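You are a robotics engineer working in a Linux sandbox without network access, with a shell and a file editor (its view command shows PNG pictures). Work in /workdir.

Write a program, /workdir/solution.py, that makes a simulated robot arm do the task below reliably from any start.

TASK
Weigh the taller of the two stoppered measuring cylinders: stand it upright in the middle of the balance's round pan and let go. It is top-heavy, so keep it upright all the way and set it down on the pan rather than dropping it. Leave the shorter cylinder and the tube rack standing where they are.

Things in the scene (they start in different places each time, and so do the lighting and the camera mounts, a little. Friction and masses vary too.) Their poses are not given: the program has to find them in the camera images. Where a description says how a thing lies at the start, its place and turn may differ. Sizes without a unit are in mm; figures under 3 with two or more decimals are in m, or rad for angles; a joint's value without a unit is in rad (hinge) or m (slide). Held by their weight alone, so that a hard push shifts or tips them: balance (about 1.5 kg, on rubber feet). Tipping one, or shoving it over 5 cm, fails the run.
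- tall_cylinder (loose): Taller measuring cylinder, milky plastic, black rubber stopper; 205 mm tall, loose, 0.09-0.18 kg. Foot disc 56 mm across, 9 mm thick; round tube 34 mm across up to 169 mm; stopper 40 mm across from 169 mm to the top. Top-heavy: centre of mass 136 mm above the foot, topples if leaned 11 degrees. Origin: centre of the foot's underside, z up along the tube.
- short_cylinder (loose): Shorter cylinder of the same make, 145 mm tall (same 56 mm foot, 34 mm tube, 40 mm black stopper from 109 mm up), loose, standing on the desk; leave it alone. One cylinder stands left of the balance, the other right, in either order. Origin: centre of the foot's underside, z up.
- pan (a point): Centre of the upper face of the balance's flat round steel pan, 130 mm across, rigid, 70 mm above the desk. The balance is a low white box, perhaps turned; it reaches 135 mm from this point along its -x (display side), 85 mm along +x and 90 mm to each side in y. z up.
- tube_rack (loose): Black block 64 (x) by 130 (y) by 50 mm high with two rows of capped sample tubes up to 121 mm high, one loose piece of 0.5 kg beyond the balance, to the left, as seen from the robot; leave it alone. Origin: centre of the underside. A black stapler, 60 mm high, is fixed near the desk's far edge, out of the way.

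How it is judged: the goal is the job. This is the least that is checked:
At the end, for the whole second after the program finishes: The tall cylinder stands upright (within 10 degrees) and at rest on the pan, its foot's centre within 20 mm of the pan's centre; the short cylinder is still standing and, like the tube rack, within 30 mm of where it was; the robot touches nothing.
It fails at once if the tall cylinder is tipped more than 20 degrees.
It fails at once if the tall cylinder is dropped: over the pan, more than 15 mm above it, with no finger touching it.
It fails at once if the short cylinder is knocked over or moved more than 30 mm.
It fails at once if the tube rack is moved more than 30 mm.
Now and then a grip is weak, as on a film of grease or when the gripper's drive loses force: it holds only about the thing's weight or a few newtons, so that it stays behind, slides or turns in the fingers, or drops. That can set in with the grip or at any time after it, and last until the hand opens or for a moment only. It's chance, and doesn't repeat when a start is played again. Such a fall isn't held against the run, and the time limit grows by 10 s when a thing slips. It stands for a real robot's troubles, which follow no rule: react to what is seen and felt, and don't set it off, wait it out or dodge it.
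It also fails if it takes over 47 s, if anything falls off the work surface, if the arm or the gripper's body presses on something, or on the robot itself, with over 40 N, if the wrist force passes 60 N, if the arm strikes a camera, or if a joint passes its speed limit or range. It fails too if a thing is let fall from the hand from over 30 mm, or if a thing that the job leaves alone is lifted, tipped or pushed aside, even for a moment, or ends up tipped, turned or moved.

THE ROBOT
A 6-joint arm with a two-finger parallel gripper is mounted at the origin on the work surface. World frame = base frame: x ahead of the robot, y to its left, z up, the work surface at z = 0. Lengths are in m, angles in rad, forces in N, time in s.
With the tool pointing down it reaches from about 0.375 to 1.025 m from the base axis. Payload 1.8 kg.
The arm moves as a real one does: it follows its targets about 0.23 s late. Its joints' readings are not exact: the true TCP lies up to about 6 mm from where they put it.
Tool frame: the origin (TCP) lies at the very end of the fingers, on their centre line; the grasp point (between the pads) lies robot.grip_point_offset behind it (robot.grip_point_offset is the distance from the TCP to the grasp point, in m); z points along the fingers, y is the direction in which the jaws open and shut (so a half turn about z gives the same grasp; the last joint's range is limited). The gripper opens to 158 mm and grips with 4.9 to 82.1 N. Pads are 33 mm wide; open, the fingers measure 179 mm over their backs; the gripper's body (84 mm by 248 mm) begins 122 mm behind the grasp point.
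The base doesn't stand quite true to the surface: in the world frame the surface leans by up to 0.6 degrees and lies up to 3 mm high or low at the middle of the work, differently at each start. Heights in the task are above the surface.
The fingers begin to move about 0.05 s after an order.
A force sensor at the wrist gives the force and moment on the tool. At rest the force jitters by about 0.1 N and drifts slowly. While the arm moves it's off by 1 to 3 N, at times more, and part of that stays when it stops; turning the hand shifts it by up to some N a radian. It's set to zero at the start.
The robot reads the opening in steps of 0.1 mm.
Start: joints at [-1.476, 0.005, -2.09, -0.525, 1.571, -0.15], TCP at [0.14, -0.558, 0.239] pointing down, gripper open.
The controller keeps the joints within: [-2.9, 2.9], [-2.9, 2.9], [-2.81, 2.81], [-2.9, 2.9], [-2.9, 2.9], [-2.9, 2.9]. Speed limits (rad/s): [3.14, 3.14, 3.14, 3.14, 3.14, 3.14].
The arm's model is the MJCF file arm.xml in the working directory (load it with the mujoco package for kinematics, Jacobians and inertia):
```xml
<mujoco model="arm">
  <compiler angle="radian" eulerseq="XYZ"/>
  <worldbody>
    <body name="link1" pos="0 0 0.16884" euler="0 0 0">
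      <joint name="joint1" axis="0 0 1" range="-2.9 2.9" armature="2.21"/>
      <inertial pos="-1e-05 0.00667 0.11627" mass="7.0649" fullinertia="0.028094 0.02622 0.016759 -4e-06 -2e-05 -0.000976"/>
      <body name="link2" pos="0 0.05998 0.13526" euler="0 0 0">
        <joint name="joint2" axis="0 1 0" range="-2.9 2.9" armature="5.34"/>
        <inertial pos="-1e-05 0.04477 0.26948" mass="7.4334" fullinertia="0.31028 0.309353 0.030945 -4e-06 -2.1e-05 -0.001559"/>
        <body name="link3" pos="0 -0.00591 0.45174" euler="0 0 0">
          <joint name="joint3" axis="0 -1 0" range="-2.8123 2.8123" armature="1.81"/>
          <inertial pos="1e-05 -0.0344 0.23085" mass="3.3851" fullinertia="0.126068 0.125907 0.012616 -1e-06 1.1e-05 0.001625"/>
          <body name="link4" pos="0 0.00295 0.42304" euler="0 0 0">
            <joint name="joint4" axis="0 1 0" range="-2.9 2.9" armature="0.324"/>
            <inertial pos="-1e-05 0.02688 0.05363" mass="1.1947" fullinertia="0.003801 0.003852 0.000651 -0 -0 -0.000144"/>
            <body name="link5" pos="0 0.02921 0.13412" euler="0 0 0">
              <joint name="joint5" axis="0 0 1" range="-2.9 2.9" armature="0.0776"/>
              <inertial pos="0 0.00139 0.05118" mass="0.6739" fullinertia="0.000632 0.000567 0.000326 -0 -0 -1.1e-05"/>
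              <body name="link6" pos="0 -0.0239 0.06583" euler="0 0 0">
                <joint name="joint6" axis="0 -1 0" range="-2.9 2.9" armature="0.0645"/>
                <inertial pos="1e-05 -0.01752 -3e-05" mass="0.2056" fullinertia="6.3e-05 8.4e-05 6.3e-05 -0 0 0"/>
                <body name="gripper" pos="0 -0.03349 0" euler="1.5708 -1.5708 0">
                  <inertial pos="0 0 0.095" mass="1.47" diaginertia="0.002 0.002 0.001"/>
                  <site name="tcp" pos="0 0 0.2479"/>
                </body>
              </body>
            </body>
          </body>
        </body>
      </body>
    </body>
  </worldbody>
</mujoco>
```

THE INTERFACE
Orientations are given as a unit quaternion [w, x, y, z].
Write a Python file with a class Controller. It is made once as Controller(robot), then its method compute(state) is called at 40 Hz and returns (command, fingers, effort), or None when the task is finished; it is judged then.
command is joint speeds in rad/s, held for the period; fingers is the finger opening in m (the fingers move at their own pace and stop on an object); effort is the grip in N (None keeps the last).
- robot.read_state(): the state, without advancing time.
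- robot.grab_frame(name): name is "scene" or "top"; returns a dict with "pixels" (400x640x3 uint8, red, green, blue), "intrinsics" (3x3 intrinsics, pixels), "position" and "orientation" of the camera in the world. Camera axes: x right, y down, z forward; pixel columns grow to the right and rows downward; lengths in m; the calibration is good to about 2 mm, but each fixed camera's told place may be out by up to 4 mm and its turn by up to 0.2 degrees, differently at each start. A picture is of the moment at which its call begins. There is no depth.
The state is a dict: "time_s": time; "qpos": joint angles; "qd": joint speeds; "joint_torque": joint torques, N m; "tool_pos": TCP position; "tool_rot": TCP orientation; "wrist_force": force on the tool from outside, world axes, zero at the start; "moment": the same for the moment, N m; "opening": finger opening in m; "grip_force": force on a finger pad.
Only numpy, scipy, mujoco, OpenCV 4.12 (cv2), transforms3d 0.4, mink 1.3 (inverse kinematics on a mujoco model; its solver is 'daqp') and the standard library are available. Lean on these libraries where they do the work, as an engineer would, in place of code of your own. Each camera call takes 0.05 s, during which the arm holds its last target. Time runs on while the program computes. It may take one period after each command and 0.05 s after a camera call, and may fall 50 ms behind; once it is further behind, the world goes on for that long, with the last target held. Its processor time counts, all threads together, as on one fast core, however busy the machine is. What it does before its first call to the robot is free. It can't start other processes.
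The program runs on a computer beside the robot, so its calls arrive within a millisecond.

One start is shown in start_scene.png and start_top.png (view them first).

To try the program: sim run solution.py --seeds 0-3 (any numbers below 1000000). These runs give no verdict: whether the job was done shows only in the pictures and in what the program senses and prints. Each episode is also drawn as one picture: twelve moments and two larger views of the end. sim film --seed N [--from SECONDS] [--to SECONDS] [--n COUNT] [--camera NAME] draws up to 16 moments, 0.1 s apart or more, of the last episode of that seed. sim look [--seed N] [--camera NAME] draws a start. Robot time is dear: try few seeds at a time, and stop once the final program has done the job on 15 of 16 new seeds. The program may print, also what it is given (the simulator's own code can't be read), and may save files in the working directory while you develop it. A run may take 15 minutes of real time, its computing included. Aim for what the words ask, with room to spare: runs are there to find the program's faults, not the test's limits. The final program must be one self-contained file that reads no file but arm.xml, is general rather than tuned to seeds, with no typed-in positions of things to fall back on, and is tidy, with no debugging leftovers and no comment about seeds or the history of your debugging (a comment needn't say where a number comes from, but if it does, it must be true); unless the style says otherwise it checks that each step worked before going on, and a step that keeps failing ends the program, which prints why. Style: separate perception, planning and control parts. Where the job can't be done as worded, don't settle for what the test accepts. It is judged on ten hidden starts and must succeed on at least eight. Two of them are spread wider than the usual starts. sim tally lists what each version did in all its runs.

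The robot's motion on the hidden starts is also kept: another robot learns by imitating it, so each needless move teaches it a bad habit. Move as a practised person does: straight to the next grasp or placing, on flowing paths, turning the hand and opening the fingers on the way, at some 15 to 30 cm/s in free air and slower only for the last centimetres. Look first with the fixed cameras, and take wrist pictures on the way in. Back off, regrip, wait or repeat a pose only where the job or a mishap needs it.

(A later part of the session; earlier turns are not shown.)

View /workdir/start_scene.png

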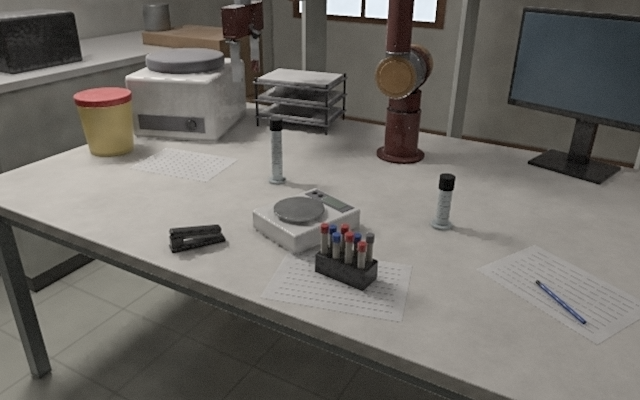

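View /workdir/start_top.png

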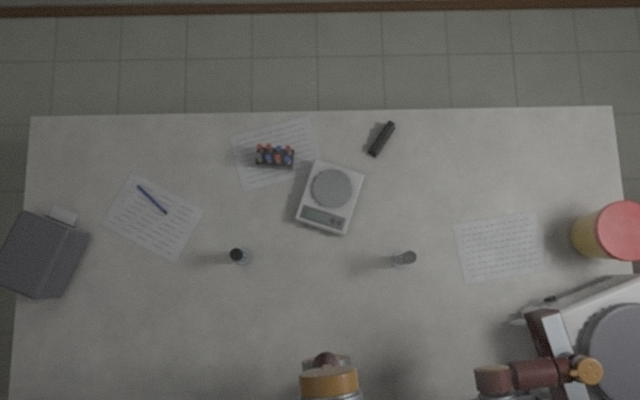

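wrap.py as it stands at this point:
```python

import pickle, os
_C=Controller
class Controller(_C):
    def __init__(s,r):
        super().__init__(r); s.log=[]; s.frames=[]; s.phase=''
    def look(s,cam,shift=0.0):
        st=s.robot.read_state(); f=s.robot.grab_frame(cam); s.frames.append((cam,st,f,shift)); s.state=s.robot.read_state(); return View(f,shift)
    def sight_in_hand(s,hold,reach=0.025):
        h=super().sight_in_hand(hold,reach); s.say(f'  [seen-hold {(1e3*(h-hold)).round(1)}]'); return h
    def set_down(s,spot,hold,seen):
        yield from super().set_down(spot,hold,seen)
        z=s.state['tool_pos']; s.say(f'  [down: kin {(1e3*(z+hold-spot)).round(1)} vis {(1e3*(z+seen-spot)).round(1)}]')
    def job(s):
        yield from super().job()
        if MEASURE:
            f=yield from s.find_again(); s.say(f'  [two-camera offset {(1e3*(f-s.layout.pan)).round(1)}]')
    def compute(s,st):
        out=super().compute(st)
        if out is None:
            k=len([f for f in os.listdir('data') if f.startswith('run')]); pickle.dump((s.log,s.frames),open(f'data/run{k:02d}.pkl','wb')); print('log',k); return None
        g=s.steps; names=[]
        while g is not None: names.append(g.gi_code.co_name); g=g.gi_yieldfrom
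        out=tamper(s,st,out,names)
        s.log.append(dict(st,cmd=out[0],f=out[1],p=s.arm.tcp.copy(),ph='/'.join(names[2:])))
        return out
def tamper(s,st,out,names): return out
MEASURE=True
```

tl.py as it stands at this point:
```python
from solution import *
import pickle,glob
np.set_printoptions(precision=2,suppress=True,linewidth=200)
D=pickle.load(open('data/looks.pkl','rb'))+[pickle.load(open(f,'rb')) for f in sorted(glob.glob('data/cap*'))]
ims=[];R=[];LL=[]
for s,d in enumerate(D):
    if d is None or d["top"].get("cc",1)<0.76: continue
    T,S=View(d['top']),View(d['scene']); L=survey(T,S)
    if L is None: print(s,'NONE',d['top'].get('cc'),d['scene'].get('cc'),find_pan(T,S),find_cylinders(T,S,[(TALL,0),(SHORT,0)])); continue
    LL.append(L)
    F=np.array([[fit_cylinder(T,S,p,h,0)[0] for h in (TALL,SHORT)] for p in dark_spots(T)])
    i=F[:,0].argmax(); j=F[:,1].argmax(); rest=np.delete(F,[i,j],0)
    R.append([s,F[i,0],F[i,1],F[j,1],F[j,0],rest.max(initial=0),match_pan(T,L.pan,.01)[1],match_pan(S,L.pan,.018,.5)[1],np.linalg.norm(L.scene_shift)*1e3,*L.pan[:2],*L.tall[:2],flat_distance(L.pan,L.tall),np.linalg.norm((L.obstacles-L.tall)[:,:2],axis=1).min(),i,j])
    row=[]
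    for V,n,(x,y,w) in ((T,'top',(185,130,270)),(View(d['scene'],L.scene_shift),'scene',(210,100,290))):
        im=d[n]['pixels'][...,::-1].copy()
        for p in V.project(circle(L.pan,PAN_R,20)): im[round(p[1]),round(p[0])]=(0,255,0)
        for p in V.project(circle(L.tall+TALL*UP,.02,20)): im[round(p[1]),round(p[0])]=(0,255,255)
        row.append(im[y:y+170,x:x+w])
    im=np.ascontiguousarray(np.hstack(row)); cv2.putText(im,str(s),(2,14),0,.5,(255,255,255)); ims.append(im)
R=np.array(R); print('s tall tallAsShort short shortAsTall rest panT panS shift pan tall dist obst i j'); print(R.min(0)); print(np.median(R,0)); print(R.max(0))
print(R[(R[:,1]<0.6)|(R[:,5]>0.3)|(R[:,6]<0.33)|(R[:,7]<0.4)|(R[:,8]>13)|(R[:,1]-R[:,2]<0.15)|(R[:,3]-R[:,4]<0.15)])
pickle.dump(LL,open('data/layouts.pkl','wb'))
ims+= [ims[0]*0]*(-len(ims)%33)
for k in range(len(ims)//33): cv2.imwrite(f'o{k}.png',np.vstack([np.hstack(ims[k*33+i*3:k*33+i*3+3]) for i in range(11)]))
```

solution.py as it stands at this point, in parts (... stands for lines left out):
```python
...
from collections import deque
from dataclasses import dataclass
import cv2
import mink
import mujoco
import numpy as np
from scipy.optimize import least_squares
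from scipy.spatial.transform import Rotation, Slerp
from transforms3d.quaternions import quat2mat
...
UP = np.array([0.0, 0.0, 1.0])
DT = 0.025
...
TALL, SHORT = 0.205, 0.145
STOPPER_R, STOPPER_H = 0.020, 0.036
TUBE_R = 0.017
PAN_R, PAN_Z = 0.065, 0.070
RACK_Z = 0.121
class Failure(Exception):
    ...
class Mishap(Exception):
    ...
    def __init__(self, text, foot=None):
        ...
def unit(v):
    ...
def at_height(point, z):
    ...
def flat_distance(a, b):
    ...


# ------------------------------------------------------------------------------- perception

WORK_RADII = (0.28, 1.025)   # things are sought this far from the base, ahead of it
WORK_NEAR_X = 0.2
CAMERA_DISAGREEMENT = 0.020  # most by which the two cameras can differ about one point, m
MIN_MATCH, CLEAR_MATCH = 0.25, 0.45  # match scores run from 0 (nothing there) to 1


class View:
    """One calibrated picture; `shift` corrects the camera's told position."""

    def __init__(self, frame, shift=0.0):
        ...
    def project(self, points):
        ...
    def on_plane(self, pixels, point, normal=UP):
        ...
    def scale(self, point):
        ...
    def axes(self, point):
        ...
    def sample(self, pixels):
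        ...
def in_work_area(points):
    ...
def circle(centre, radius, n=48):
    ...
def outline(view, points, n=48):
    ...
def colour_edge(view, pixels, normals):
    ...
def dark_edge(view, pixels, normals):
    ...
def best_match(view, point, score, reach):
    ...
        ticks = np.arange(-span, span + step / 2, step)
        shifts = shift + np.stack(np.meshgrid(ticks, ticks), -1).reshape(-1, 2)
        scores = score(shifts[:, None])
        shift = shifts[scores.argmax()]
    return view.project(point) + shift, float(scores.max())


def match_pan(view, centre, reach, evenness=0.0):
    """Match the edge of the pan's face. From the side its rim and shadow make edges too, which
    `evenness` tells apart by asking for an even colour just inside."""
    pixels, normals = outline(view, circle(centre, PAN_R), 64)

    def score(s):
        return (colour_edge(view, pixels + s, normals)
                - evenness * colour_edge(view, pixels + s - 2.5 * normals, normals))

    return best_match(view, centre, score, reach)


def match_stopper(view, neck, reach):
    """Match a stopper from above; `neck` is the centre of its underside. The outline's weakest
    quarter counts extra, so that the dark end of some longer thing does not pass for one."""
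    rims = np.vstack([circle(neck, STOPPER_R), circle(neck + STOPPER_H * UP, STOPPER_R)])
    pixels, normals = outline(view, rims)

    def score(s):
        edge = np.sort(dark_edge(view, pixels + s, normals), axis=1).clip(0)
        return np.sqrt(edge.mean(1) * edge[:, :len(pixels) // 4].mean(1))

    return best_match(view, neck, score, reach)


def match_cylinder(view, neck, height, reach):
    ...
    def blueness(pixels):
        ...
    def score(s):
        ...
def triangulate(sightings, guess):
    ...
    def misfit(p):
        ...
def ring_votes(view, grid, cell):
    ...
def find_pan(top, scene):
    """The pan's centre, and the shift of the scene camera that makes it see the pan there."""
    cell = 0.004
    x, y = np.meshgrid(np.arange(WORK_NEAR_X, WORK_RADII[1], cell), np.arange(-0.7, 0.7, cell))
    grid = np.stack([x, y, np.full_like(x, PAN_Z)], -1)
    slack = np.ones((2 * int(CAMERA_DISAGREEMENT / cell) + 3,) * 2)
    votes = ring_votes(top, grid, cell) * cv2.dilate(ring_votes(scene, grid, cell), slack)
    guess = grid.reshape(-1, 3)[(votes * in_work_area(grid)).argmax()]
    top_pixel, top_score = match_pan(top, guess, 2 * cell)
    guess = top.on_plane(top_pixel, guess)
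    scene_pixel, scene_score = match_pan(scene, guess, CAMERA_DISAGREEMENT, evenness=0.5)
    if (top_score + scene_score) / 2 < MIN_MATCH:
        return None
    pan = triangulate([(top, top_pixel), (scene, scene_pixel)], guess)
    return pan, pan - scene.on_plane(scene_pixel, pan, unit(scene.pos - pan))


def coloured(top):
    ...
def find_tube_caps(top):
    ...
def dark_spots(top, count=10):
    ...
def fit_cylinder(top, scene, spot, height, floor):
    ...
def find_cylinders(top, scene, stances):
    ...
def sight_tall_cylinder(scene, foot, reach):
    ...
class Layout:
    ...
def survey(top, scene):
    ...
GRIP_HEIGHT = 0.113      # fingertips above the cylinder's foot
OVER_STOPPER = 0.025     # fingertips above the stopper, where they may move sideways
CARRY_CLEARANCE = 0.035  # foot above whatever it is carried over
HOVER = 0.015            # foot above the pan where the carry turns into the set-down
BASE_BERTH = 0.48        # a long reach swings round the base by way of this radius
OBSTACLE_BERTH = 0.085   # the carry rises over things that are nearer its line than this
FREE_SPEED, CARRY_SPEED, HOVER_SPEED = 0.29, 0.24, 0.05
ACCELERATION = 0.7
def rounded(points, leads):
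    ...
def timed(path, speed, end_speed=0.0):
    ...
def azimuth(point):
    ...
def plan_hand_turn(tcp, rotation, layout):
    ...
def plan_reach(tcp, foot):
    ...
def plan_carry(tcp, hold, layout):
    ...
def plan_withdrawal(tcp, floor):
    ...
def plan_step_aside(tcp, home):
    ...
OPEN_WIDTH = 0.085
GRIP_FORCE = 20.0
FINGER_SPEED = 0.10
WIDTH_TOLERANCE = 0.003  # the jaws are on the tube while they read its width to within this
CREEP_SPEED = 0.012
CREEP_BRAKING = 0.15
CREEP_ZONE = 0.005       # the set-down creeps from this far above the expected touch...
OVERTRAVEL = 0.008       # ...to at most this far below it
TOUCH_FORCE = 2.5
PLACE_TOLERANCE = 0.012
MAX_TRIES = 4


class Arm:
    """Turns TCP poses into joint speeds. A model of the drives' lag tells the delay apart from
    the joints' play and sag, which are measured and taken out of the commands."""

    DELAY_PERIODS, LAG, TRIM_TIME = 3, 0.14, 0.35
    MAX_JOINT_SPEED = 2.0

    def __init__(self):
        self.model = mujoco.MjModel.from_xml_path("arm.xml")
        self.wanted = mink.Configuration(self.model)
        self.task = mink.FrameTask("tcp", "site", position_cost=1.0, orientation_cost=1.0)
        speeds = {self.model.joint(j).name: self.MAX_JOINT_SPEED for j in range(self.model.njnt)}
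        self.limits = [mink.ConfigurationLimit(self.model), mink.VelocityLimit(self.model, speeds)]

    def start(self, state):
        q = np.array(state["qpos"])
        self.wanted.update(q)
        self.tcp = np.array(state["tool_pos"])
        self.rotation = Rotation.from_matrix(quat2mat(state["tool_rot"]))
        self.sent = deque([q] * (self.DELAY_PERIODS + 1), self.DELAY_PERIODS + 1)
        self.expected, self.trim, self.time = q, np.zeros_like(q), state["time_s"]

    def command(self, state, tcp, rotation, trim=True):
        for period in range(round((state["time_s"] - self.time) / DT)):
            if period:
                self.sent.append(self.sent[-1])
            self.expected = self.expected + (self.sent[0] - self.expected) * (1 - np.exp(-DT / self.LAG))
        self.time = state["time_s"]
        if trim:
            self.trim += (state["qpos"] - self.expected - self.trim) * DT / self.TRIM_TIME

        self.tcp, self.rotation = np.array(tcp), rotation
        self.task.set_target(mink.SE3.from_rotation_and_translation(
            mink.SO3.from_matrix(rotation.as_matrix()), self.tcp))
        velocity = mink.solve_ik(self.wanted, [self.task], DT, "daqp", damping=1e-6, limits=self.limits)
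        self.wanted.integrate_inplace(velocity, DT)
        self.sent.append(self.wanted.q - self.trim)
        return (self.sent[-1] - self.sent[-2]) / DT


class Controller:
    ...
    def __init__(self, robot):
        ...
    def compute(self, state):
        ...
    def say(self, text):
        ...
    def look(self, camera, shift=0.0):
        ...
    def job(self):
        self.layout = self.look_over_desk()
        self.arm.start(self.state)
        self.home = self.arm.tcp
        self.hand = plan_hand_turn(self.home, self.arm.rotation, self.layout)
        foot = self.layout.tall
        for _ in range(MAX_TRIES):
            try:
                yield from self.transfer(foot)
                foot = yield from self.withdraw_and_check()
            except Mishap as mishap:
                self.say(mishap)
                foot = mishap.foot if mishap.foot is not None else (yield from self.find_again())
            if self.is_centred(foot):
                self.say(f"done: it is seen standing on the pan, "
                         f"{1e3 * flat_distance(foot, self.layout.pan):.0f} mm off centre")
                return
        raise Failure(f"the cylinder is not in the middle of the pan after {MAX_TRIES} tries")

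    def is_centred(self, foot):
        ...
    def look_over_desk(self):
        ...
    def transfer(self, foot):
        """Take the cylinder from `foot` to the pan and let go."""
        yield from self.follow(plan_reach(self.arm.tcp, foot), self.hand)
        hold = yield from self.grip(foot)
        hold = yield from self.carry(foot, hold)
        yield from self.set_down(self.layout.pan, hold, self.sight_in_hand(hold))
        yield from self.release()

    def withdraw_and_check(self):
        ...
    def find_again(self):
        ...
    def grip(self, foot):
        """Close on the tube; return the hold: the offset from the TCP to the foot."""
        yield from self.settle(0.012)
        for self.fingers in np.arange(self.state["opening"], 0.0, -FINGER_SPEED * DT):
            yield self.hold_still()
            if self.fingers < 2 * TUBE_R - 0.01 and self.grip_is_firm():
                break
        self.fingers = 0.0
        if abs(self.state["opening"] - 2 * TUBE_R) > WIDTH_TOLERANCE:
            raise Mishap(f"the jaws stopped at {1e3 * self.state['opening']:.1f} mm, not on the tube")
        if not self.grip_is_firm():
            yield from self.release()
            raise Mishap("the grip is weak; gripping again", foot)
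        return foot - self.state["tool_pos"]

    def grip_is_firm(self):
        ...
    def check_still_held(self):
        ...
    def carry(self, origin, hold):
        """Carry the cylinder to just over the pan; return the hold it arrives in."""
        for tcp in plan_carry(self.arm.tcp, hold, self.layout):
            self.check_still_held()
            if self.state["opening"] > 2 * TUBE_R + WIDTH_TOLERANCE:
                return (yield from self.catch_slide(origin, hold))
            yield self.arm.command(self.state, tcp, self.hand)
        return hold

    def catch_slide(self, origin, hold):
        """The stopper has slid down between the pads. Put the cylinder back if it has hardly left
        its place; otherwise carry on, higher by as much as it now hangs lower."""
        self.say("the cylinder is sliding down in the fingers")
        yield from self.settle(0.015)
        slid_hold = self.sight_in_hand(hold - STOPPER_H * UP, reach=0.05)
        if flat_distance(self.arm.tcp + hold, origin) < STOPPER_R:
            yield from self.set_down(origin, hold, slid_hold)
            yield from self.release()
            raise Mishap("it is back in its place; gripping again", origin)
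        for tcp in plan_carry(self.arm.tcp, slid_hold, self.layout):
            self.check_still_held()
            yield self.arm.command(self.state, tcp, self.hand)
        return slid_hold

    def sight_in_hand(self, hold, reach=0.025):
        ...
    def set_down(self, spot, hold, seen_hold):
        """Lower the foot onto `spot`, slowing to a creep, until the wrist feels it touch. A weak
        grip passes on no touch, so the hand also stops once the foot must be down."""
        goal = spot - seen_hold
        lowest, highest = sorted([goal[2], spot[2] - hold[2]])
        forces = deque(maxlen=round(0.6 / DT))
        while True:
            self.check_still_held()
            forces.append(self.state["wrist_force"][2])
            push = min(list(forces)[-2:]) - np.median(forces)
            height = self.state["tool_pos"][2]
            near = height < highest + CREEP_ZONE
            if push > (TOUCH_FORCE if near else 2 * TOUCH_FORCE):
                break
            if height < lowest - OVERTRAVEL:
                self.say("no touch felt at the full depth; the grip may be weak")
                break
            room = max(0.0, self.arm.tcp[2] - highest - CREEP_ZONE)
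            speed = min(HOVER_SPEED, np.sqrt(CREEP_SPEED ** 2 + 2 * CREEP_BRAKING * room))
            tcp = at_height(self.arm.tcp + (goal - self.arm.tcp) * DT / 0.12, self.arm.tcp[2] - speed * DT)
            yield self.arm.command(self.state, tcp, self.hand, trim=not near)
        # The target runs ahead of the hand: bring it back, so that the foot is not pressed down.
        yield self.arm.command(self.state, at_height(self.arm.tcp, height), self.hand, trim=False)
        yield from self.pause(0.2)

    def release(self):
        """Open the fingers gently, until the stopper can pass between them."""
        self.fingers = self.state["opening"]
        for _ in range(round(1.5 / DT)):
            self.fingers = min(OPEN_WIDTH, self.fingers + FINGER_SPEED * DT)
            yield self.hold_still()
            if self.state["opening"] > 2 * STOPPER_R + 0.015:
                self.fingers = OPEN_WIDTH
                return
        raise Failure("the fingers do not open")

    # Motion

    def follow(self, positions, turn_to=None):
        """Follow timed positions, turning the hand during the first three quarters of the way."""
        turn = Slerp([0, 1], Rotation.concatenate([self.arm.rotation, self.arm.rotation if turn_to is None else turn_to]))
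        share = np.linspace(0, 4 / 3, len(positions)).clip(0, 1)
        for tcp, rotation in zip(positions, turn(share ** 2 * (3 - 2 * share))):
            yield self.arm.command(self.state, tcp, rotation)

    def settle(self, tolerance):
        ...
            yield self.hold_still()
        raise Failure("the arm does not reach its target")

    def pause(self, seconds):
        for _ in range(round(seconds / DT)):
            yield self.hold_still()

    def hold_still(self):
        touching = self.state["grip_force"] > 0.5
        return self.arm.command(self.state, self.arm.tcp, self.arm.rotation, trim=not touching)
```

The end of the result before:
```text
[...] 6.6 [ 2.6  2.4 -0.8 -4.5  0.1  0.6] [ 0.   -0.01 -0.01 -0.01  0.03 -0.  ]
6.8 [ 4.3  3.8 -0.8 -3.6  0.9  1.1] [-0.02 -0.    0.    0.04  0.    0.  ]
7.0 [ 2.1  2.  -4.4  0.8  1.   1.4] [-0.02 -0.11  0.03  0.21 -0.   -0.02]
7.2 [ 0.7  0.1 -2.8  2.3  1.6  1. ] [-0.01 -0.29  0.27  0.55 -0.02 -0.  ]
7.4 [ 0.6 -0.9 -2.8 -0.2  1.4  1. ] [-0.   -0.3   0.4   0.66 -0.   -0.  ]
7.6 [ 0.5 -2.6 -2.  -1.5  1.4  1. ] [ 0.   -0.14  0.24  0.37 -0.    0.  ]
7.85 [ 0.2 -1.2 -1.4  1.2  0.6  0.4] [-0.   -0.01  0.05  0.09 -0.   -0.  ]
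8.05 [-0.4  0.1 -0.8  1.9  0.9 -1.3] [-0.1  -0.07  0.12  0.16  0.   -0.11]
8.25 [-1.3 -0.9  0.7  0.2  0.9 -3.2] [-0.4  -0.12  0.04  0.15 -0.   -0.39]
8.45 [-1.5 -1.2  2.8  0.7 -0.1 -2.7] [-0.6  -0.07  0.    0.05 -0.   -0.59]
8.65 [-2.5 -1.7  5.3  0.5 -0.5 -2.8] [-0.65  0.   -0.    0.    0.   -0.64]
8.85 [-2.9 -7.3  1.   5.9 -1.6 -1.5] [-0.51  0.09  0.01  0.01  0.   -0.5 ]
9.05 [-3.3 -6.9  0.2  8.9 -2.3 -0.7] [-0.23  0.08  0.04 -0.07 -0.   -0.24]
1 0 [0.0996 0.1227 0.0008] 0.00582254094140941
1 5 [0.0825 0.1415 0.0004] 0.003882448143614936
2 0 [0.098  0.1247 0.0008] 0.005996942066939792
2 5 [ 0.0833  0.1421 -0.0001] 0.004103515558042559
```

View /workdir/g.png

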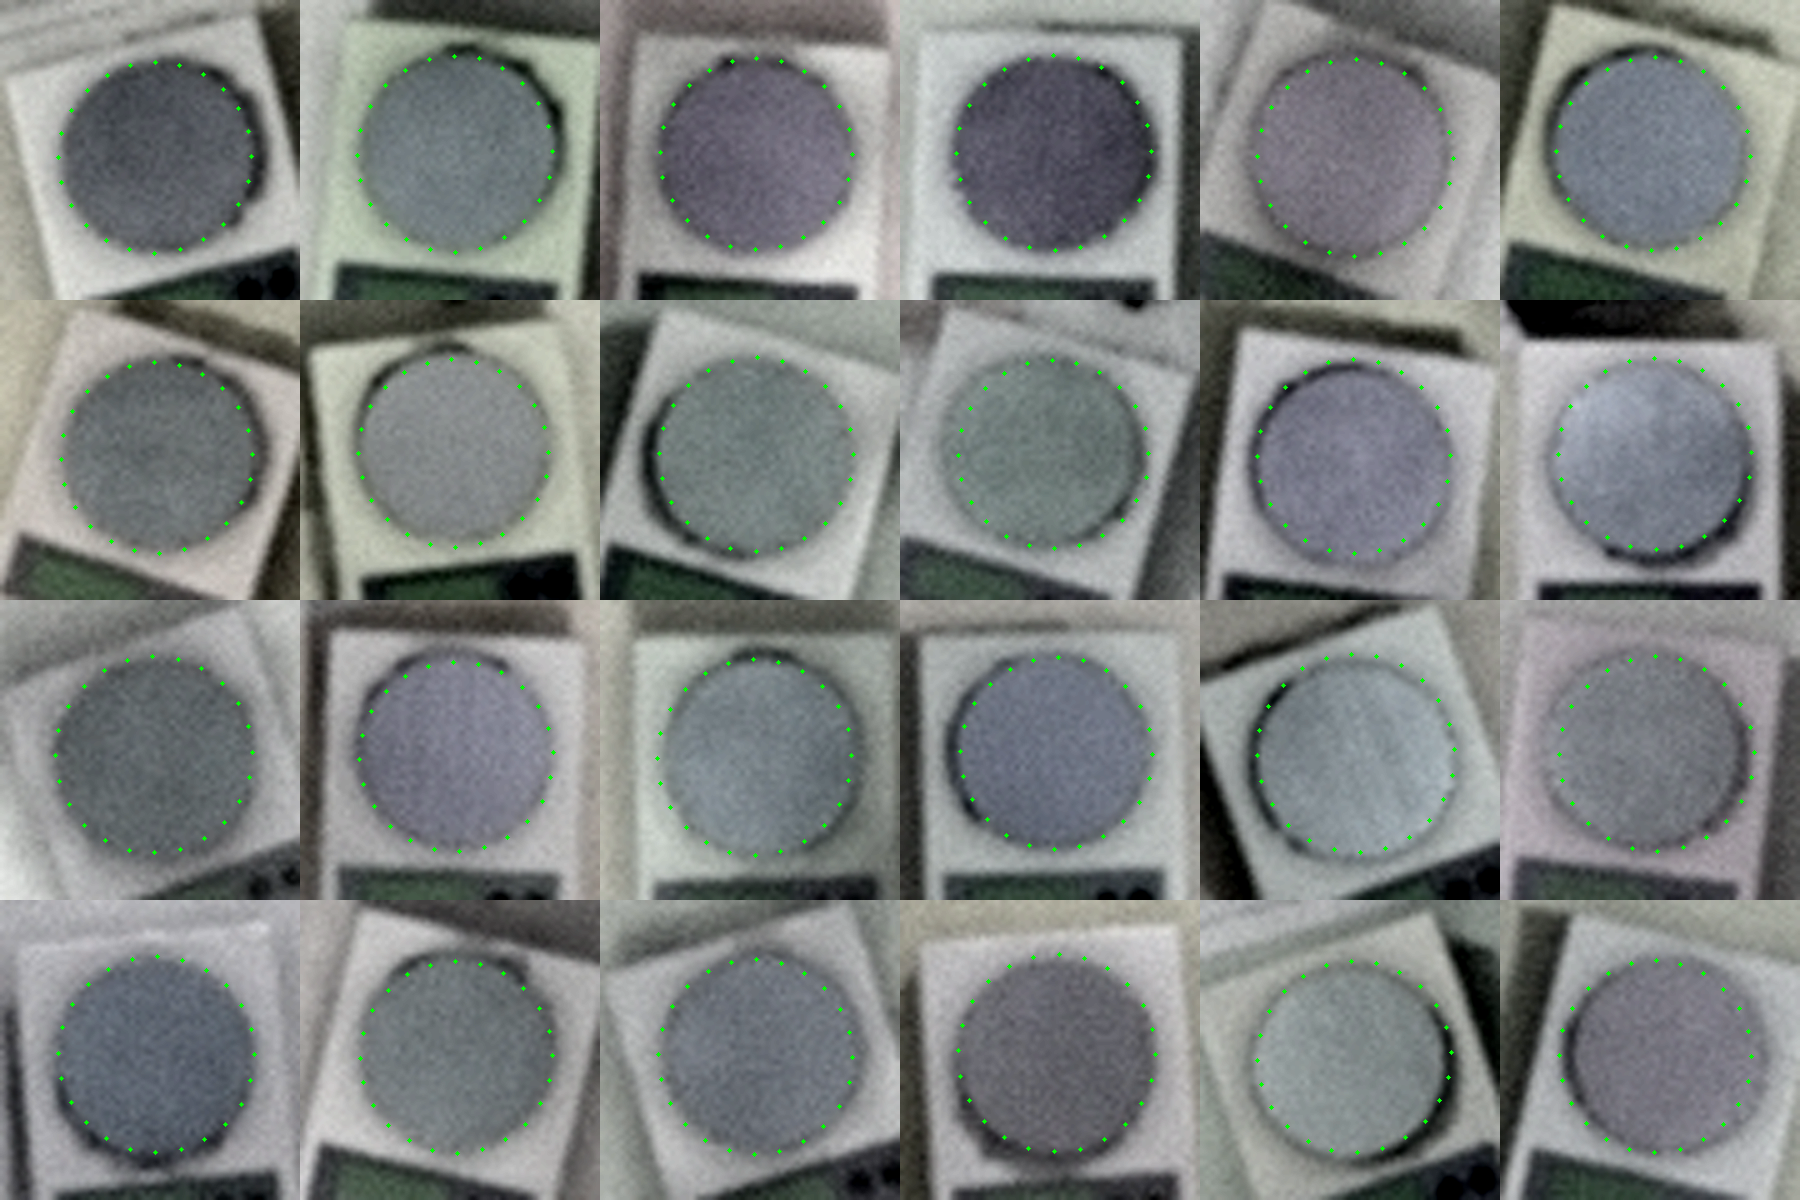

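```bash
cd /workdir; cat > tv.py <<'E'
from solution import *
import pickle,glob
np.set_printoptions(precision=2,suppress=True,linewidth=200)
D=[d for d in pickle.load(open('data/looks.pkl','rb')) if d['top']['cc']>0.8]+[pickle.load(open(f,'rb')) for f in sorted(glob.glob('data/cap*'))]
def E(v,px,n,a,b,k=30): return np.tanh(np.linalg.norm(v.sample(px+a*n)-v.sample(px+b*n),axis=-1)/k).mean(1)
def signed(v,px,n,a,b): return np.linalg.norm((v.sample(px+a*n)-v.sample(px+b*n)).mean(1),axis=-1)
V={'old':lambda v,p,n:E(v,p,n,1,-1),
 'w1.7':lambda v,p,n:E(v,p,n,1.7,-1.7),
 'w2':lambda v,p,n:E(v,p,n,2.5,-1.5),
 'w3':lambda v,p,n:E(v,p,n,2,-2)-.5*E(v,p,n,-1.5,-4),
 'w4':lambda v,p,n:E(v,p,n,2,-2)-1*E(v,p,n,-1,-4),
 'w5':lambda v,p,n:E(v,p,n,2,-2,15)-.5*E(v,p,n,-2,-6,15),
 'w6':lambda v,p,n:E(v,p,n,2,-2,60)-.5*E(v,p,n,-2,-6,60),
 'sg':lambda v,p,n:signed(v,p,n,2,-2),
 'sg2':lambda v,p,n:signed(v,p,n,2,-1)}
R={k:[] for k in V}
for d in D:
    T,S=View(d['top']),View(d['scene']); L=survey(T,S); F=find_cylinders(T,S,[(TALL,0),(SHORT,0)])
    def dis(P,px):
        t,r=S.axes(P); e=S.on_plane(px,P,t)-P; return np.array([e@r,e[2]])*1e3
    e=[];w=[]
    for h,f in F.items():
        nk=f+(h-.036)*UP; nk=T.on_plane(match_stopper(T,nk,.012)[0],nk); e.append(dis(nk,match_cylinder(S,nk,h,.022)[0])); w.append(1/flat_distance(f,L.pan))
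    e=np.average(e,0,w); sp=match_pan(S,L.pan,.02,.5)[0]
    px,n=outline(T,circle(L.pan,PAN_R),64)
    for k,f in V.items():
        P=T.on_plane(best_match(T,L.pan,lambda s:f(T,px+s,n),.02)[0],L.pan); R[k].append(dis(P,sp)-e)
for k in R: r=np.array(R[k]); print(k,r.mean(0),r.std(0),np.abs(r-r.mean(0)).max(0))
E
python tv.py
```

```text
old [ 0.18 -4.27] [4.29 2.83] [10.64 10.39]
w1.7 [ 0.83 -4.35] [4.82 2.8 ] [11.89 10.19]
w2 [ 0.23 -4.02] [4.32 2.77] [12.51 10.26]
w3 [ 0.42 -4.22] [5.02 2.73] [12.07  9.88]
w4 [-0.06 -4.31] [4.93 2.84] [12.79  9.92]
w5 [ 0.27 -3.93] [4.65 2.68] [11.43  9.87]
w6 [ 0.62 -4.21] [6.06 2.98] [29.72 10.02]
sg [ 1.23 -4.94] [6.01 3.62] [13.88 15.22]
sg2 [ 0.59 -4.86] [4.3  2.98] [10.39 14.15]
```

```bash
cd /workdir; cat >> tv.py <<'E'
for k in R: r=np.array(R[k])[-12:]; print(k,r.mean(0),r.std(0),r[:,0].round(0),r[:,1].round(0))
E
python tv.py | tail -9
```

```text
old [ 0.97 -3.89] [3.84 2.31] [-3. -5.  1.  3.  4.  1. -6. -2.  4.  6.  3.  5.] [-4. -4. -0. -3. -5. -4. -3. -6. -5. -9. -1. -2.]
w1.7 [ 3.9 -4.2] [3.8  2.29] [ 5. -6.  1.  2.  9.  2.  2.  7.  6.  6.  7.  7.] [ -5.  -4.  -0.  -3.  -5.  -5.  -3.  -6.  -4. -10.  -3.  -2.]
w2 [ 0.9  -3.82] [2.68 2.69] [ 4.  2.  0.  2. -6.  2.  1.  2.  4.  1. -3.  1.] [-5. -3. -0. -3. -6. -5. -3. -6. -6. -7. -2.  2.]
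w3 [ 0.8  -4.33] [4.84 1.96] [ 4. -6.  0.  2. -9.  3.  1.  4.  6. -6.  3.  7.] [-5. -4. -0. -4. -6. -6. -3. -7. -5. -4. -7. -1.]
w4 [ 0.34 -4.05] [4.68 2.63] [ 5. -5.  0.  3. -8.  2.  7.  2.  5. -5.  3. -5.] [-6. -4.  1. -3. -6. -5. -4. -6. -5. -4. -7.  2.]
w5 [ 0.93 -3.96] [4.17 2.2 ] [ 3. -5.  1. -0.  5.  3. -5.  7.  6. -6.  2. -1.] [-4. -4. -1. -4. -6. -5. -1. -7. -5. -4. -7.  0.]
w6 [ 2.92 -3.98] [4.57 2.93] [ 5. -6.  1.  2.  8.  3.  3.  5.  6.  8. -6.  7.] [ -5.  -4.  -0.  -4.  -5.  -5.  -3.  -7.  -4. -10.   2.  -1.]
sg [ 1.61 -2.78] [6.12 3.75] [  8.   8.   1.   4.   6.  -5.   7.  -2. -12.   6.  -5.   2.] [ -5.  -2.   0.  -3.   1.   2.  -4.   0.  -4. -10.   1.  -9.]
sg2 [ 1.29 -3.17] [4.41 2.72] [ 6.  5.  1.  4.  5. -4.  4.  0. -9.  4. -3.  3.] [-5. -3. -0. -4. -1.  0. -3. -1. -4. -8. -1. -8.]
```

```bash
cd /workdir; cat > tv2.py <<'E'
from solution import *
import pickle,glob
np.set_printoptions(precision=1,suppress=True,linewidth=200)
D=[pickle.load(open(f,'rb')) for f in sorted(glob.glob('data/cap*'))]
rows=[]
for d in D:
    T,S=View(d['top']),View(d['scene']); L=survey(T,S); P=T.on_plane(match_pan(T,L.pan,.012)[0],L.pan)
    rs=np.arange(.05,.085,.0005); g=np.stack([T.project(circle(P,r,128)) for r in rs]); im=T.sample(g)
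    im=np.clip((im-im.mean())*3+128,0,255).astype(np.uint8)[...,::-1].copy(); im=cv2.resize(im,None,fx=4,fy=3); im[90,::6]=(0,255,0); rows.append(im)
cv2.imwrite('g.png',np.vstack([np.hstack(rows[i*3:i*3+3]) for i in range(4)]))
E
python tv2.py
```

View /workdir/g.png

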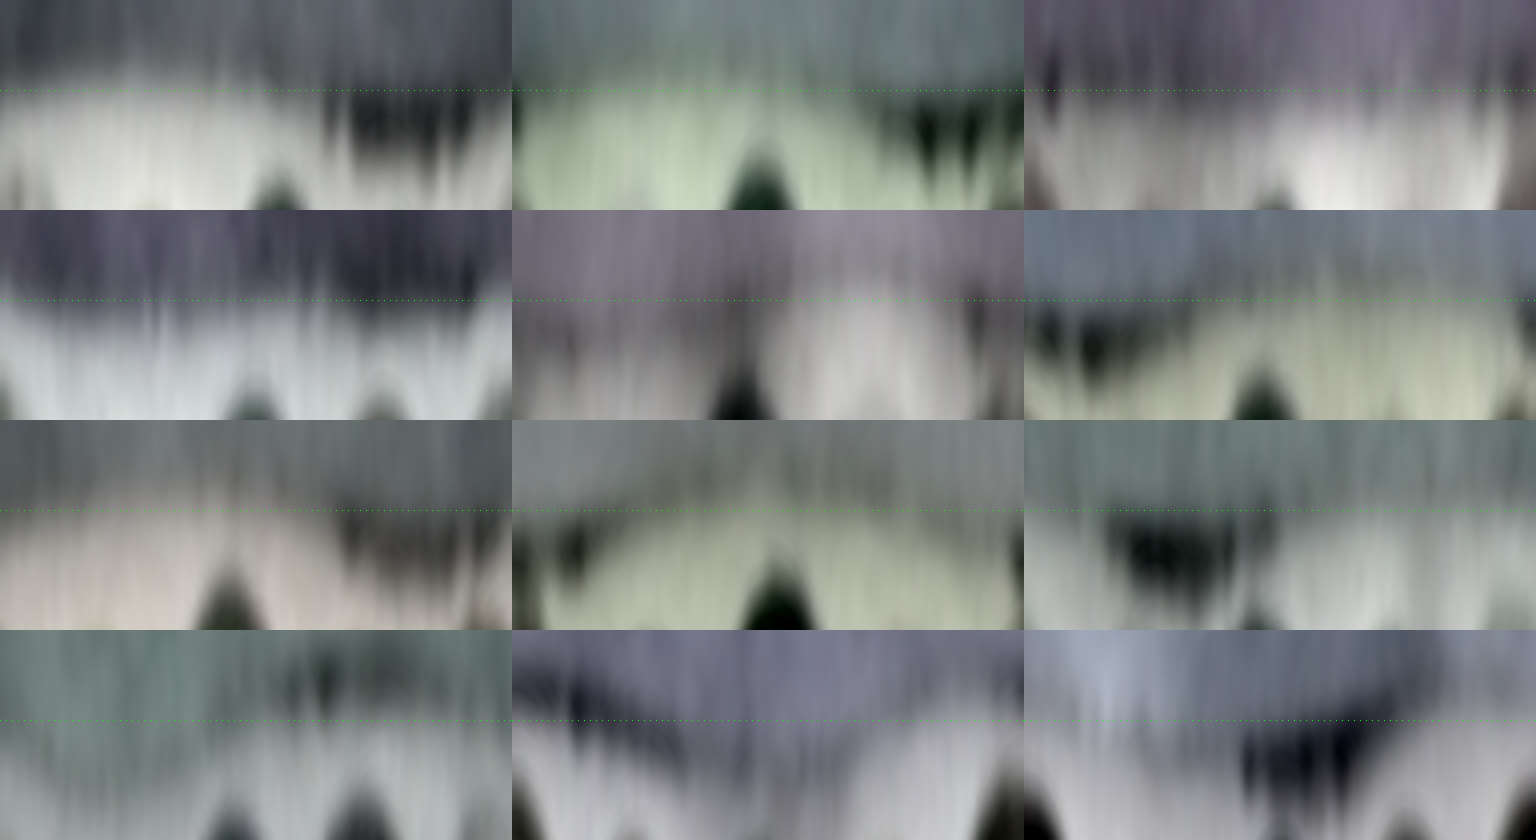

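```bash
cd /workdir; for r in 0.0675 0.069 0.0705; do echo $r; sed "s/px,n=outline(T,circle(L.pan,PAN_R),64)/px,n=outline(T,circle(L.pan,$r),64)/" tv.py > tv3_$r.py; (python tv3_$r.py > tv_$r.txt &) ; done; sleep 45; for r in 0.0675 0.069 0.0705; do echo $r; cat tv_$r.txt; done; rm tv3_* tv_*
```

```text
0.0675
0.069
0.0705
0.0675
old [ 0.56 -4.22] [3.24 2.52] [10.11 10.28]
w1.7 [ 0.3  -4.14] [3.66 2.46] [10.78  9.79]
w2 [-0.05 -4.61] [3.18 2.63] [12.46 12.29]
w3 [ 0.41 -4.45] [4.33 2.85] [12.8  10.39]
w4 [ 0.83 -4.76] [4.91 2.84] [12.48 10.39]
w5 [-0.15 -4.23] [4.32 2.79] [14.21  9.66]
w6 [ 0.26 -4.43] [4.24 3.35] [11.53 16.23]
sg [ 0.33 -4.86] [4.47 2.87] [21.59 13.58]
sg2 [ 0.22 -4.67] [2.44 2.39] [ 6.65 13.1 ]
old [ 1.2  -3.69] [2.31 2.14] [ 4.  1.  1.  2.  5. -3.  0.  1.  3.  1. -3.  1.] [-5. -3. -1. -3. -1. -1. -3. -6. -6. -7. -2. -7.]
w1.7 [ 1.6  -3.38] [1.88 2.5 ] [ 4.  1.  0.  2.  5.  3.  1.  1.  4.  1. -3.  0.] [-5. -3. -0. -4. -1. -5. -3. -6. -6. -7. -2.  2.]
w2 [-0.26 -3.32] [2.29 2.3 ] [ 3.  0.  1.  2. -6. -1.  0.  1. -3. -0. -1.  0.] [-5. -3. -1. -4. -7. -2. -3. -3. -5. -6. -4.  2.]
w3 [ 0.97 -4.28] [3.35 2.86] [ 8.  1.  0.  4. -6.  2.  0.  1.  5. -1. -2. -1.] [-6. -3.  0. -4. -6. -5. -3. -6. -6. -7. -8.  2.]
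w4 [ 2.  -4.3] [3.39 2.96] [ 7.  7.  1.  3. -6.  1.  4.  1.  4.  4. -1. -1.] [-6. -3.  0. -3. -6. -5. -3. -6. -6. -9. -8.  2.]
w5 [-0.76 -4.34] [3.66 2.92] [ 1. -7. -2. -0. -8.  4. -2.  3.  4. -1. -2.  0.] [-6. -4.  0. -3. -7. -6. -2. -6. -6. -6. -9.  2.]
w6 [ 0.98 -3.87] [3.36 2.79] [ 4.  2.  0.  2. -8.  3.  1.  3.  5.  1. -3.  2.] [-5. -3. -0. -3. -7. -6. -3. -6. -6. -7. -1.  2.]
sg [ 1.06 -3.2 ] [3.88 2.54] [ 5.  4.  1.  3.  4. -4.  3.  0. -8.  4. -3.  2.] [-5. -3. -0. -3. -2.  0. -4. -2. -4. -9. -1. -7.]
sg2 [ 0.35 -3.37] [2.51 1.71] [ 5.  2.  1.  2.  2. -3.  1.  1. -5.  1. -3.  1.] [-5. -3. -1. -3. -3. -1. -3. -2. -4. -7. -2. -5.]
0.069
old [ 0.35 -4.55] [2.36 2.32] [ 9.54 12.35]
w1.7 [ 0.2  -4.38] [2.83 2.56] [11.78 12.82]
w2 [ 0.22 -4.58] [1.86 2.62] [ 6.07 12.18]
w3 [ 0.24 -4.57] [4.29 2.79] [11.78 12.8 ]
w4 [ 0.29 -4.62] [4.14 3.05] [12.12 14.3 ]
w5 [-0.1  -4.59] [4.63 2.78] [14.4   9.64]
w6 [ 0.06 -4.91] [3.58 2.86] [12.98 12.12]
sg [ 0.37 -4.73] [2.88 2.47] [ 7.61 13.01]
sg2 [ 0.24 -4.63] [1.96 2.25] [ 4.93 12.4 ]
old [ 0.63 -3.42] [2.13 1.69] [ 4.  0.  1.  2.  4. -2.  1.  2. -3.  0. -2.  2.] [-5. -3. -1. -4. -2. -2. -3. -3. -5. -7. -2. -6.]
w1.7 [ 0.47 -2.92] [1.88 2.06] [ 3.  0.  1.  2.  3. -1. -0.  2. -3. -0. -1.  0.] [-5. -3. -1. -4. -2. -2. -3. -3. -5. -6. -4.  2.]
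w2 [ 0.61 -2.94] [1.29 2.08] [ 3.  1.  1.  2.  1. -1.  0.  1. -2.  0. -0.  0.] [-5. -3. -1. -4. -3. -2. -3. -3. -5. -6. -4.  2.]
w3 [ 0.29 -3.12] [3.31 2.42] [ 6.  5.  1.  3. -5. -2.  3. -1. -3. -1. -3. -0.] [-6. -3. -0. -3. -6. -2. -4. -4. -5. -6. -1.  2.]
w4 [-0.02 -2.79] [3.94 2.61] [ 6.  4.  1.  3. -4. -4.  3.  1. -8.  2. -3. -1.] [-5. -3. -0. -4. -6.  0. -3. -1. -4. -8. -1.  2.]
w5 [ 0.34 -4.11] [3.96 3.  ] [ 9. -1. -1.  4. -7.  3. -2. -1.  4. -2. -2. -1.] [-6. -2.  1. -3. -7. -5. -4. -7. -5. -6. -9.  2.]
w6 [ 0.03 -4.17] [3.1  3.09] [ 4.  1.  0.  3. -7. -2.  1. -3.  5.  0. -3.  1.] [-5. -3. -0. -3. -7. -1. -3. -8. -6. -7. -9.  2.]
sg [ 0.63 -3.36] [2.98 1.95] [ 5.  3.  1.  3.  2. -3.  2.  0. -6.  2. -3.  2.] [-5. -3. -0. -4. -2. -1. -3. -2. -4. -7. -2. -6.]
sg2 [ 0.31 -3.46] [1.99 1.49] [ 4.  1.  1.  3.  1. -2.  0.  1. -4.  0. -2.  0.] [-5. -3. -1. -4. -3. -2. -3. -3. -4. -7. -3. -4.]
0.0705
old [ 0.15 -4.54] [1.74 2.2 ] [ 5.39 12.36]
w1.7 [ 0.14 -4.67] [1.88 2.36] [ 5.99 12.1 ]
w2 [ 0.32 -4.43] [2.15 2.37] [ 6.74 11.89]
w3 [ 0.18 -4.8 ] [4.01 2.81] [14.14 13.24]
w4 [ 0.2  -4.63] [4.14 2.91] [19.03 13.71]
w5 [ 0.25 -4.72] [4.87 2.82] [13.03 12.43]
w6 [-0.01 -4.78] [3.47 2.76] [13.29 12.12]
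sg [ 0.3  -4.61] [2.23 2.3 ] [ 6.15 12.55]
sg2 [ 0.14 -4.62] [1.82 2.19] [ 5.38 12.28]
old [ 0.37 -3.46] [1.56 1.34] [ 3.  0.  1.  3.  1. -1.  0.  1. -3. -0. -1. -0.] [-5. -3. -1. -4. -3. -2. -3. -3. -4. -6. -4. -4.]
w1.7 [ 0.34 -3.49] [1.48 1.36] [ 3.  0.  1.  2.  1. -1.  0.  1. -2. -0. -1. -1.] [-5. -3. -1. -4. -3. -2. -3. -3. -5. -6. -4. -3.]
w2 [ 0.26 -3.5 ] [1.79 1.35] [ 4.  1.  1.  2.  0. -1.  0.  1. -1.  0. -3. -1.] [-5. -3. -1. -4. -3. -2. -3. -3. -4. -6. -5. -3.]
w3 [ 0.05 -2.74] [3.72 2.5 ] [ 5.  4.  1.  3. -5. -3.  2.  1. -8.  2. -3.  1.] [-5. -3. -0. -4. -5. -0. -3. -1. -4. -7. -2.  2.]
w4 [ 0.4 -2.7] [2.98 2.76] [ 5.  3.  2. -1.  3. -3.  1.  2. -7.  1. -2.  1.] [-5. -3. -1. -7. -2. -0. -3. -2. -4. -7. -2.  3.]
w5 [-0.1  -4.14] [3.86 2.8 ] [ 8. -2. -1.  4. -6.  1.  6. -2. -1. -3. -1. -3.] [-6. -3.  0. -4. -7. -3. -3. -7. -5. -5. -8.  1.]
w6 [-0.13 -3.24] [2.79 2.5 ] [ 5.  1.  0.  3. -6. -2.  1. -0. -3. -0. -1.  1.] [-5. -3. -0. -3. -7. -2. -3. -3. -4. -6. -4.  3.]
sg [ 0.54 -3.31] [2.22 1.6 ] [ 4.  2.  1.  2.  2. -2.  1.  1. -4.  2. -2.  0.] [-5. -3. -0. -3. -3. -1. -3. -2. -4. -7. -3. -5.]
sg2 [ 0.21 -3.49] [1.53 1.34] [ 3.  0.  1.  2.  1. -1. -1.  1. -3. -0. -2.  1.] [-5. -3. -1. -4. -3. -2. -3. -3. -4. -6. -4. -4.]
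```

```bash
cd /workdir; python - <<'E'
s=open('solution.py').read()
a=s.index('def match_pan'); b=s.index('def match_stopper')
s=s[:a]+'''def match_pan_from_above(view, centre, reach):
    pixels, normals = outline(view, circle(centre, PAN_R + PAN_FRINGE), 64)
    return best_match(view, centre, lambda s: colour_edge(view, pixels + s, normals), reach)


def match_pan_from_side(view, centre, reach):
    """The rim and its shadow make edges too; the face's edge has an even colour just inside."""
    pixels, normals = outline(view, circle(centre, PAN_R), 64)

    def score(s):
        return (colour_edge(view, pixels + s, normals)
                - colour_edge(view, pixels + s - 2.5 * normals, normals) / 2)

    return best_match(view, centre, score, reach)


'''+s[b:]
s=s.replace("match_pan(top, guess, 2 * cell)","match_pan_from_above(top, guess, 3 * cell)").replace("match_pan(scene, guess, CAMERA_DISAGREEMENT, evenness=0.5)","match_pan_from_side(scene, guess, CAMERA_DISAGREEMENT)")
s=s.replace('''MIN_MATCH, CLEAR''','''PAN_FRINGE = 0.0055          # from above, its rim and shadow widen the pan by this much
MIN_MATCH, CLEAR''')
a=s.index('class Arm'); b=s.index('class Controller')
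s=s[:a]+'''class Arm:
    """Keeps the drives' target, and turns TCP poses into the joint speeds that take it there."""

    START_JOINTS = np.array([-1.476, 0.005, -2.09, -0.525, 1.571, -0.15])
    JOINT_PLAY = 0.02
    MAX_JOINT_SPEED = 2.0

    def __init__(self):
        model = mujoco.MjModel.from_xml_path("arm.xml")
        self.target = mink.Configuration(model)
        self.task = mink.FrameTask("tcp", "site", position_cost=1.0, orientation_cost=1.0)
        speeds = {model.joint(j).name: self.MAX_JOINT_SPEED for j in range(model.njnt)}
        self.limits = [mink.ConfigurationLimit(model), mink.VelocityLimit(model, speeds)]

    def start(self, readings):
        """The drives begin at the start pose, though the joints may rest a little off it."""
        parked = np.abs(readings - self.START_JOINTS) < self.JOINT_PLAY
        self.target.update(np.where(parked, self.START_JOINTS, readings))
        pose = self.target.get_transform_frame_to_world("tcp", "site")
        self.tcp, self.rotation = pose.translation().copy(), Rotation.from_matrix(pose.rotation().as_matrix())

    def command(self, tcp=None, rotation=None):
        """Joint speeds for one period; what is not given stays as it is."""
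        if tcp is not None:
            self.tcp = np.array(tcp)
        if rotation is not None:
            self.rotation = rotation
        self.task.set_target(mink.SE3.from_rotation_and_translation(
            mink.SO3.from_matrix(self.rotation.as_matrix()), self.tcp))
        speeds = mink.solve_ik(self.target, [self.task], DT, "daqp", damping=1e-6, limits=self.limits)
        self.target.integrate_inplace(speeds, DT)
        return speeds


'''+s[b:]
s=s.replace("self.arm.start(self.state)",'self.arm.start(self.state["qpos"])')
s=s.replace("self.arm.command(self.state, tcp, self.hand, trim=not near)","self.arm.command(tcp)").replace("self.arm.command(self.state, at_height(self.arm.tcp, height), self.hand, trim=False)","self.arm.command(at_height(self.arm.tcp, height))")
s=s.replace("self.arm.command(self.state, tcp, self.hand)","self.arm.command(tcp)").replace("self.arm.command(self.state, tcp, rotation)","self.arm.command(tcp, rotation)")
s=s[:s.index('\n    def hold_still')].replace("self.hold_still()","self.arm.command()")
s=s.replace('''        turn = Slerp([0, 1], Rotation.concatenate([self.arm.rotation, self.arm.rotation if turn_to is None else turn_to]))
''','''        turn = Slerp([0, 1], Rotation.concatenate([self.arm.rotation, self.hand]))
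''').replace("def follow(self, positions, turn_to=None)","def follow(self, positions)").replace("plan_reach(self.arm.tcp, foot), self.hand)","plan_reach(self.arm.tcp, foot))")
s=s.replace('''turning the hand during the first three quarters of the way."""''','''making what is left of the hand's turn early on the way."""''')
open('solution.py','w').write(s)
E
sed -i 's/match_pan(T,L.pan,.01)/match_pan_from_above(T,L.pan,.01)/; s/match_pan(S,L.pan,.018,.5)/match_pan_from_side(S,L.pan,.018)/' tl.py; python tl.py | head -4
python - <<'E'
s=open('/workdir/wrap.py').read()
s=s.replace("    def job(s):","""    def withdraw_and_check(s):
        f=yield from super().withdraw_and_check(); s.say(f'  [final seen {(1e3*(f-s.layout.pan)).round(1)}]'); return f
    def job(s):""")
s=s.replace("k=len([f for f in os.listdir('data') if f.startswith('run')]);","g=[(round(l['time_s'],2),round(l['grip_force'],1),round(l['opening']*1e3,1)) for l in s.log if ('carry' in l['ph'] or 'set_down' in l['ph']) and (l['grip_force']<17 or abs(l['opening']-.034)>.001)]; print('weak',len(g),g[:3],g[-1:]); k=len([f for f in os.listdir('data') if f.startswith('run')]);")
s=s.replace("MEASURE=True","MEASURE=False")
open('/workdir/wrap.py','w').write(s)
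E
cat solution.py wrap.py > dev.py; sim run dev.py --seeds 6-9
```

```text
s tall tallAsShort short shortAsTall rest panT panS shift pan tall dist obst i j
[ 0.    0.49  0.    0.53  0.    0.    0.47  0.4   0.55  0.42 -0.12  0.34 -0.41  0.16  0.11  0.    0.  ]
[58.    0.72  0.4   0.74  0.    0.    0.67  0.64  2.13  0.53  0.    0.53 -0.17  0.29  0.47  1.    0.  ]
[111.     0.83   0.55   0.86   0.6    0.47   0.85   0.92  12.81   0.68   0.14   0.68   0.39   0.5    0.69   2.     2.  ]
seed 6: ran (10.62 s, 0.05 s of it while the program computed)
  peaks (forces smoothed over 0.04 s; joint_speed as a share of its limit): {'wrist_N': 6.98, 'joint_speed': 0.22}
  printed:
      0.1 s  tall cylinder at [0.546 0.165], pan at [ 0.423 -0.063]
      6.9 s    [seen-hold [ 3.1 -6.3  4.3]]
      8.0 s    [down: kin [-1.3  5.9  0.8] vis [ 1.8 -0.4  5.1]]
      9.3 s    [final seen [ 0.8 -1.5  4.5]]
      9.3 s  done: it is seen standing on the pan, 2 mm off centre
    weak 0 [] []
    log 3
seed 7: ran (9.27 s, 0.05 s of it while the program computed)
  peaks (forces smoothed over 0.04 s; joint_speed as a share of its limit): {'wrist_N': 5.87, 'joint_speed': 0.25}
  printed:
      0.1 s  tall cylinder at [ 0.491 -0.143], pan at [0.566 0.037]
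      5.6 s    [seen-hold [ 3.2 -6.5  1.6]]
      6.7 s    [down: kin [-1.4  6.6  1.9] vis [1.8 0.1 3.4]]
      8.0 s    [final seen [-1.   2.2  2.5]]
      8.0 s  done: it is seen standing on the pan, 2 mm off centre
    weak 0 [] []
    log 4
seed 8: ran (11.18 s, 0.06 s of it while the program computed)
  peaks (forces smoothed over 0.04 s; joint_speed as a share of its limit): {'wrist_N': 6.13, 'joint_speed': 0.23}
  printed:
      0.1 s  tall cylinder at [0.484 0.294], pan at [ 0.529 -0.   ]
      7.4 s    [seen-hold [ 0.4 -0.9  3.1]]
      8.6 s    [down: kin [1.1 1.1 0.3] vis [1.6 0.2 3.4]]
      9.9 s    [final seen [ 1.1 -2.3  3.2]]
      9.9 s  done: it is seen standing on the pan, 3 mm off centre
    weak 0 [] []
    log 6
seed 9: ran (9.73 s, 0.06 s of it while the program computed)
  peaks (forces smoothed over 0.04 s; joint_speed as a share of its limit): {'wrist_N': 6.48, 'joint_speed': 0.19}
  printed:
      0.1 s  tall cylinder at [ 0.664 -0.184], pan at [ 0.566 -0.006]
      6.0 s    [seen-hold [ 1.  -1.7  2. ]]
      7.1 s    [down: kin [0.5 1.7 0.3] vis [ 1.5 -0.   2.4]]
      8.4 s    [final seen [ 1.7 -3.1  1.5]]
      8.4 s  done: it is seen standing on the pan, 3 mm off centre
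    weak 0 [] []
    log 5
seed 6 drawn, picture: /workdir/pics/film_20_6.png
seed 7 drawn, picture: /workdir/pics/film_20_7.png
seed 8 drawn, picture: /workdir/pics/film_20_8.png
seed 9 drawn, picture: /workdir/pics/film_20_9.png
4 run
```

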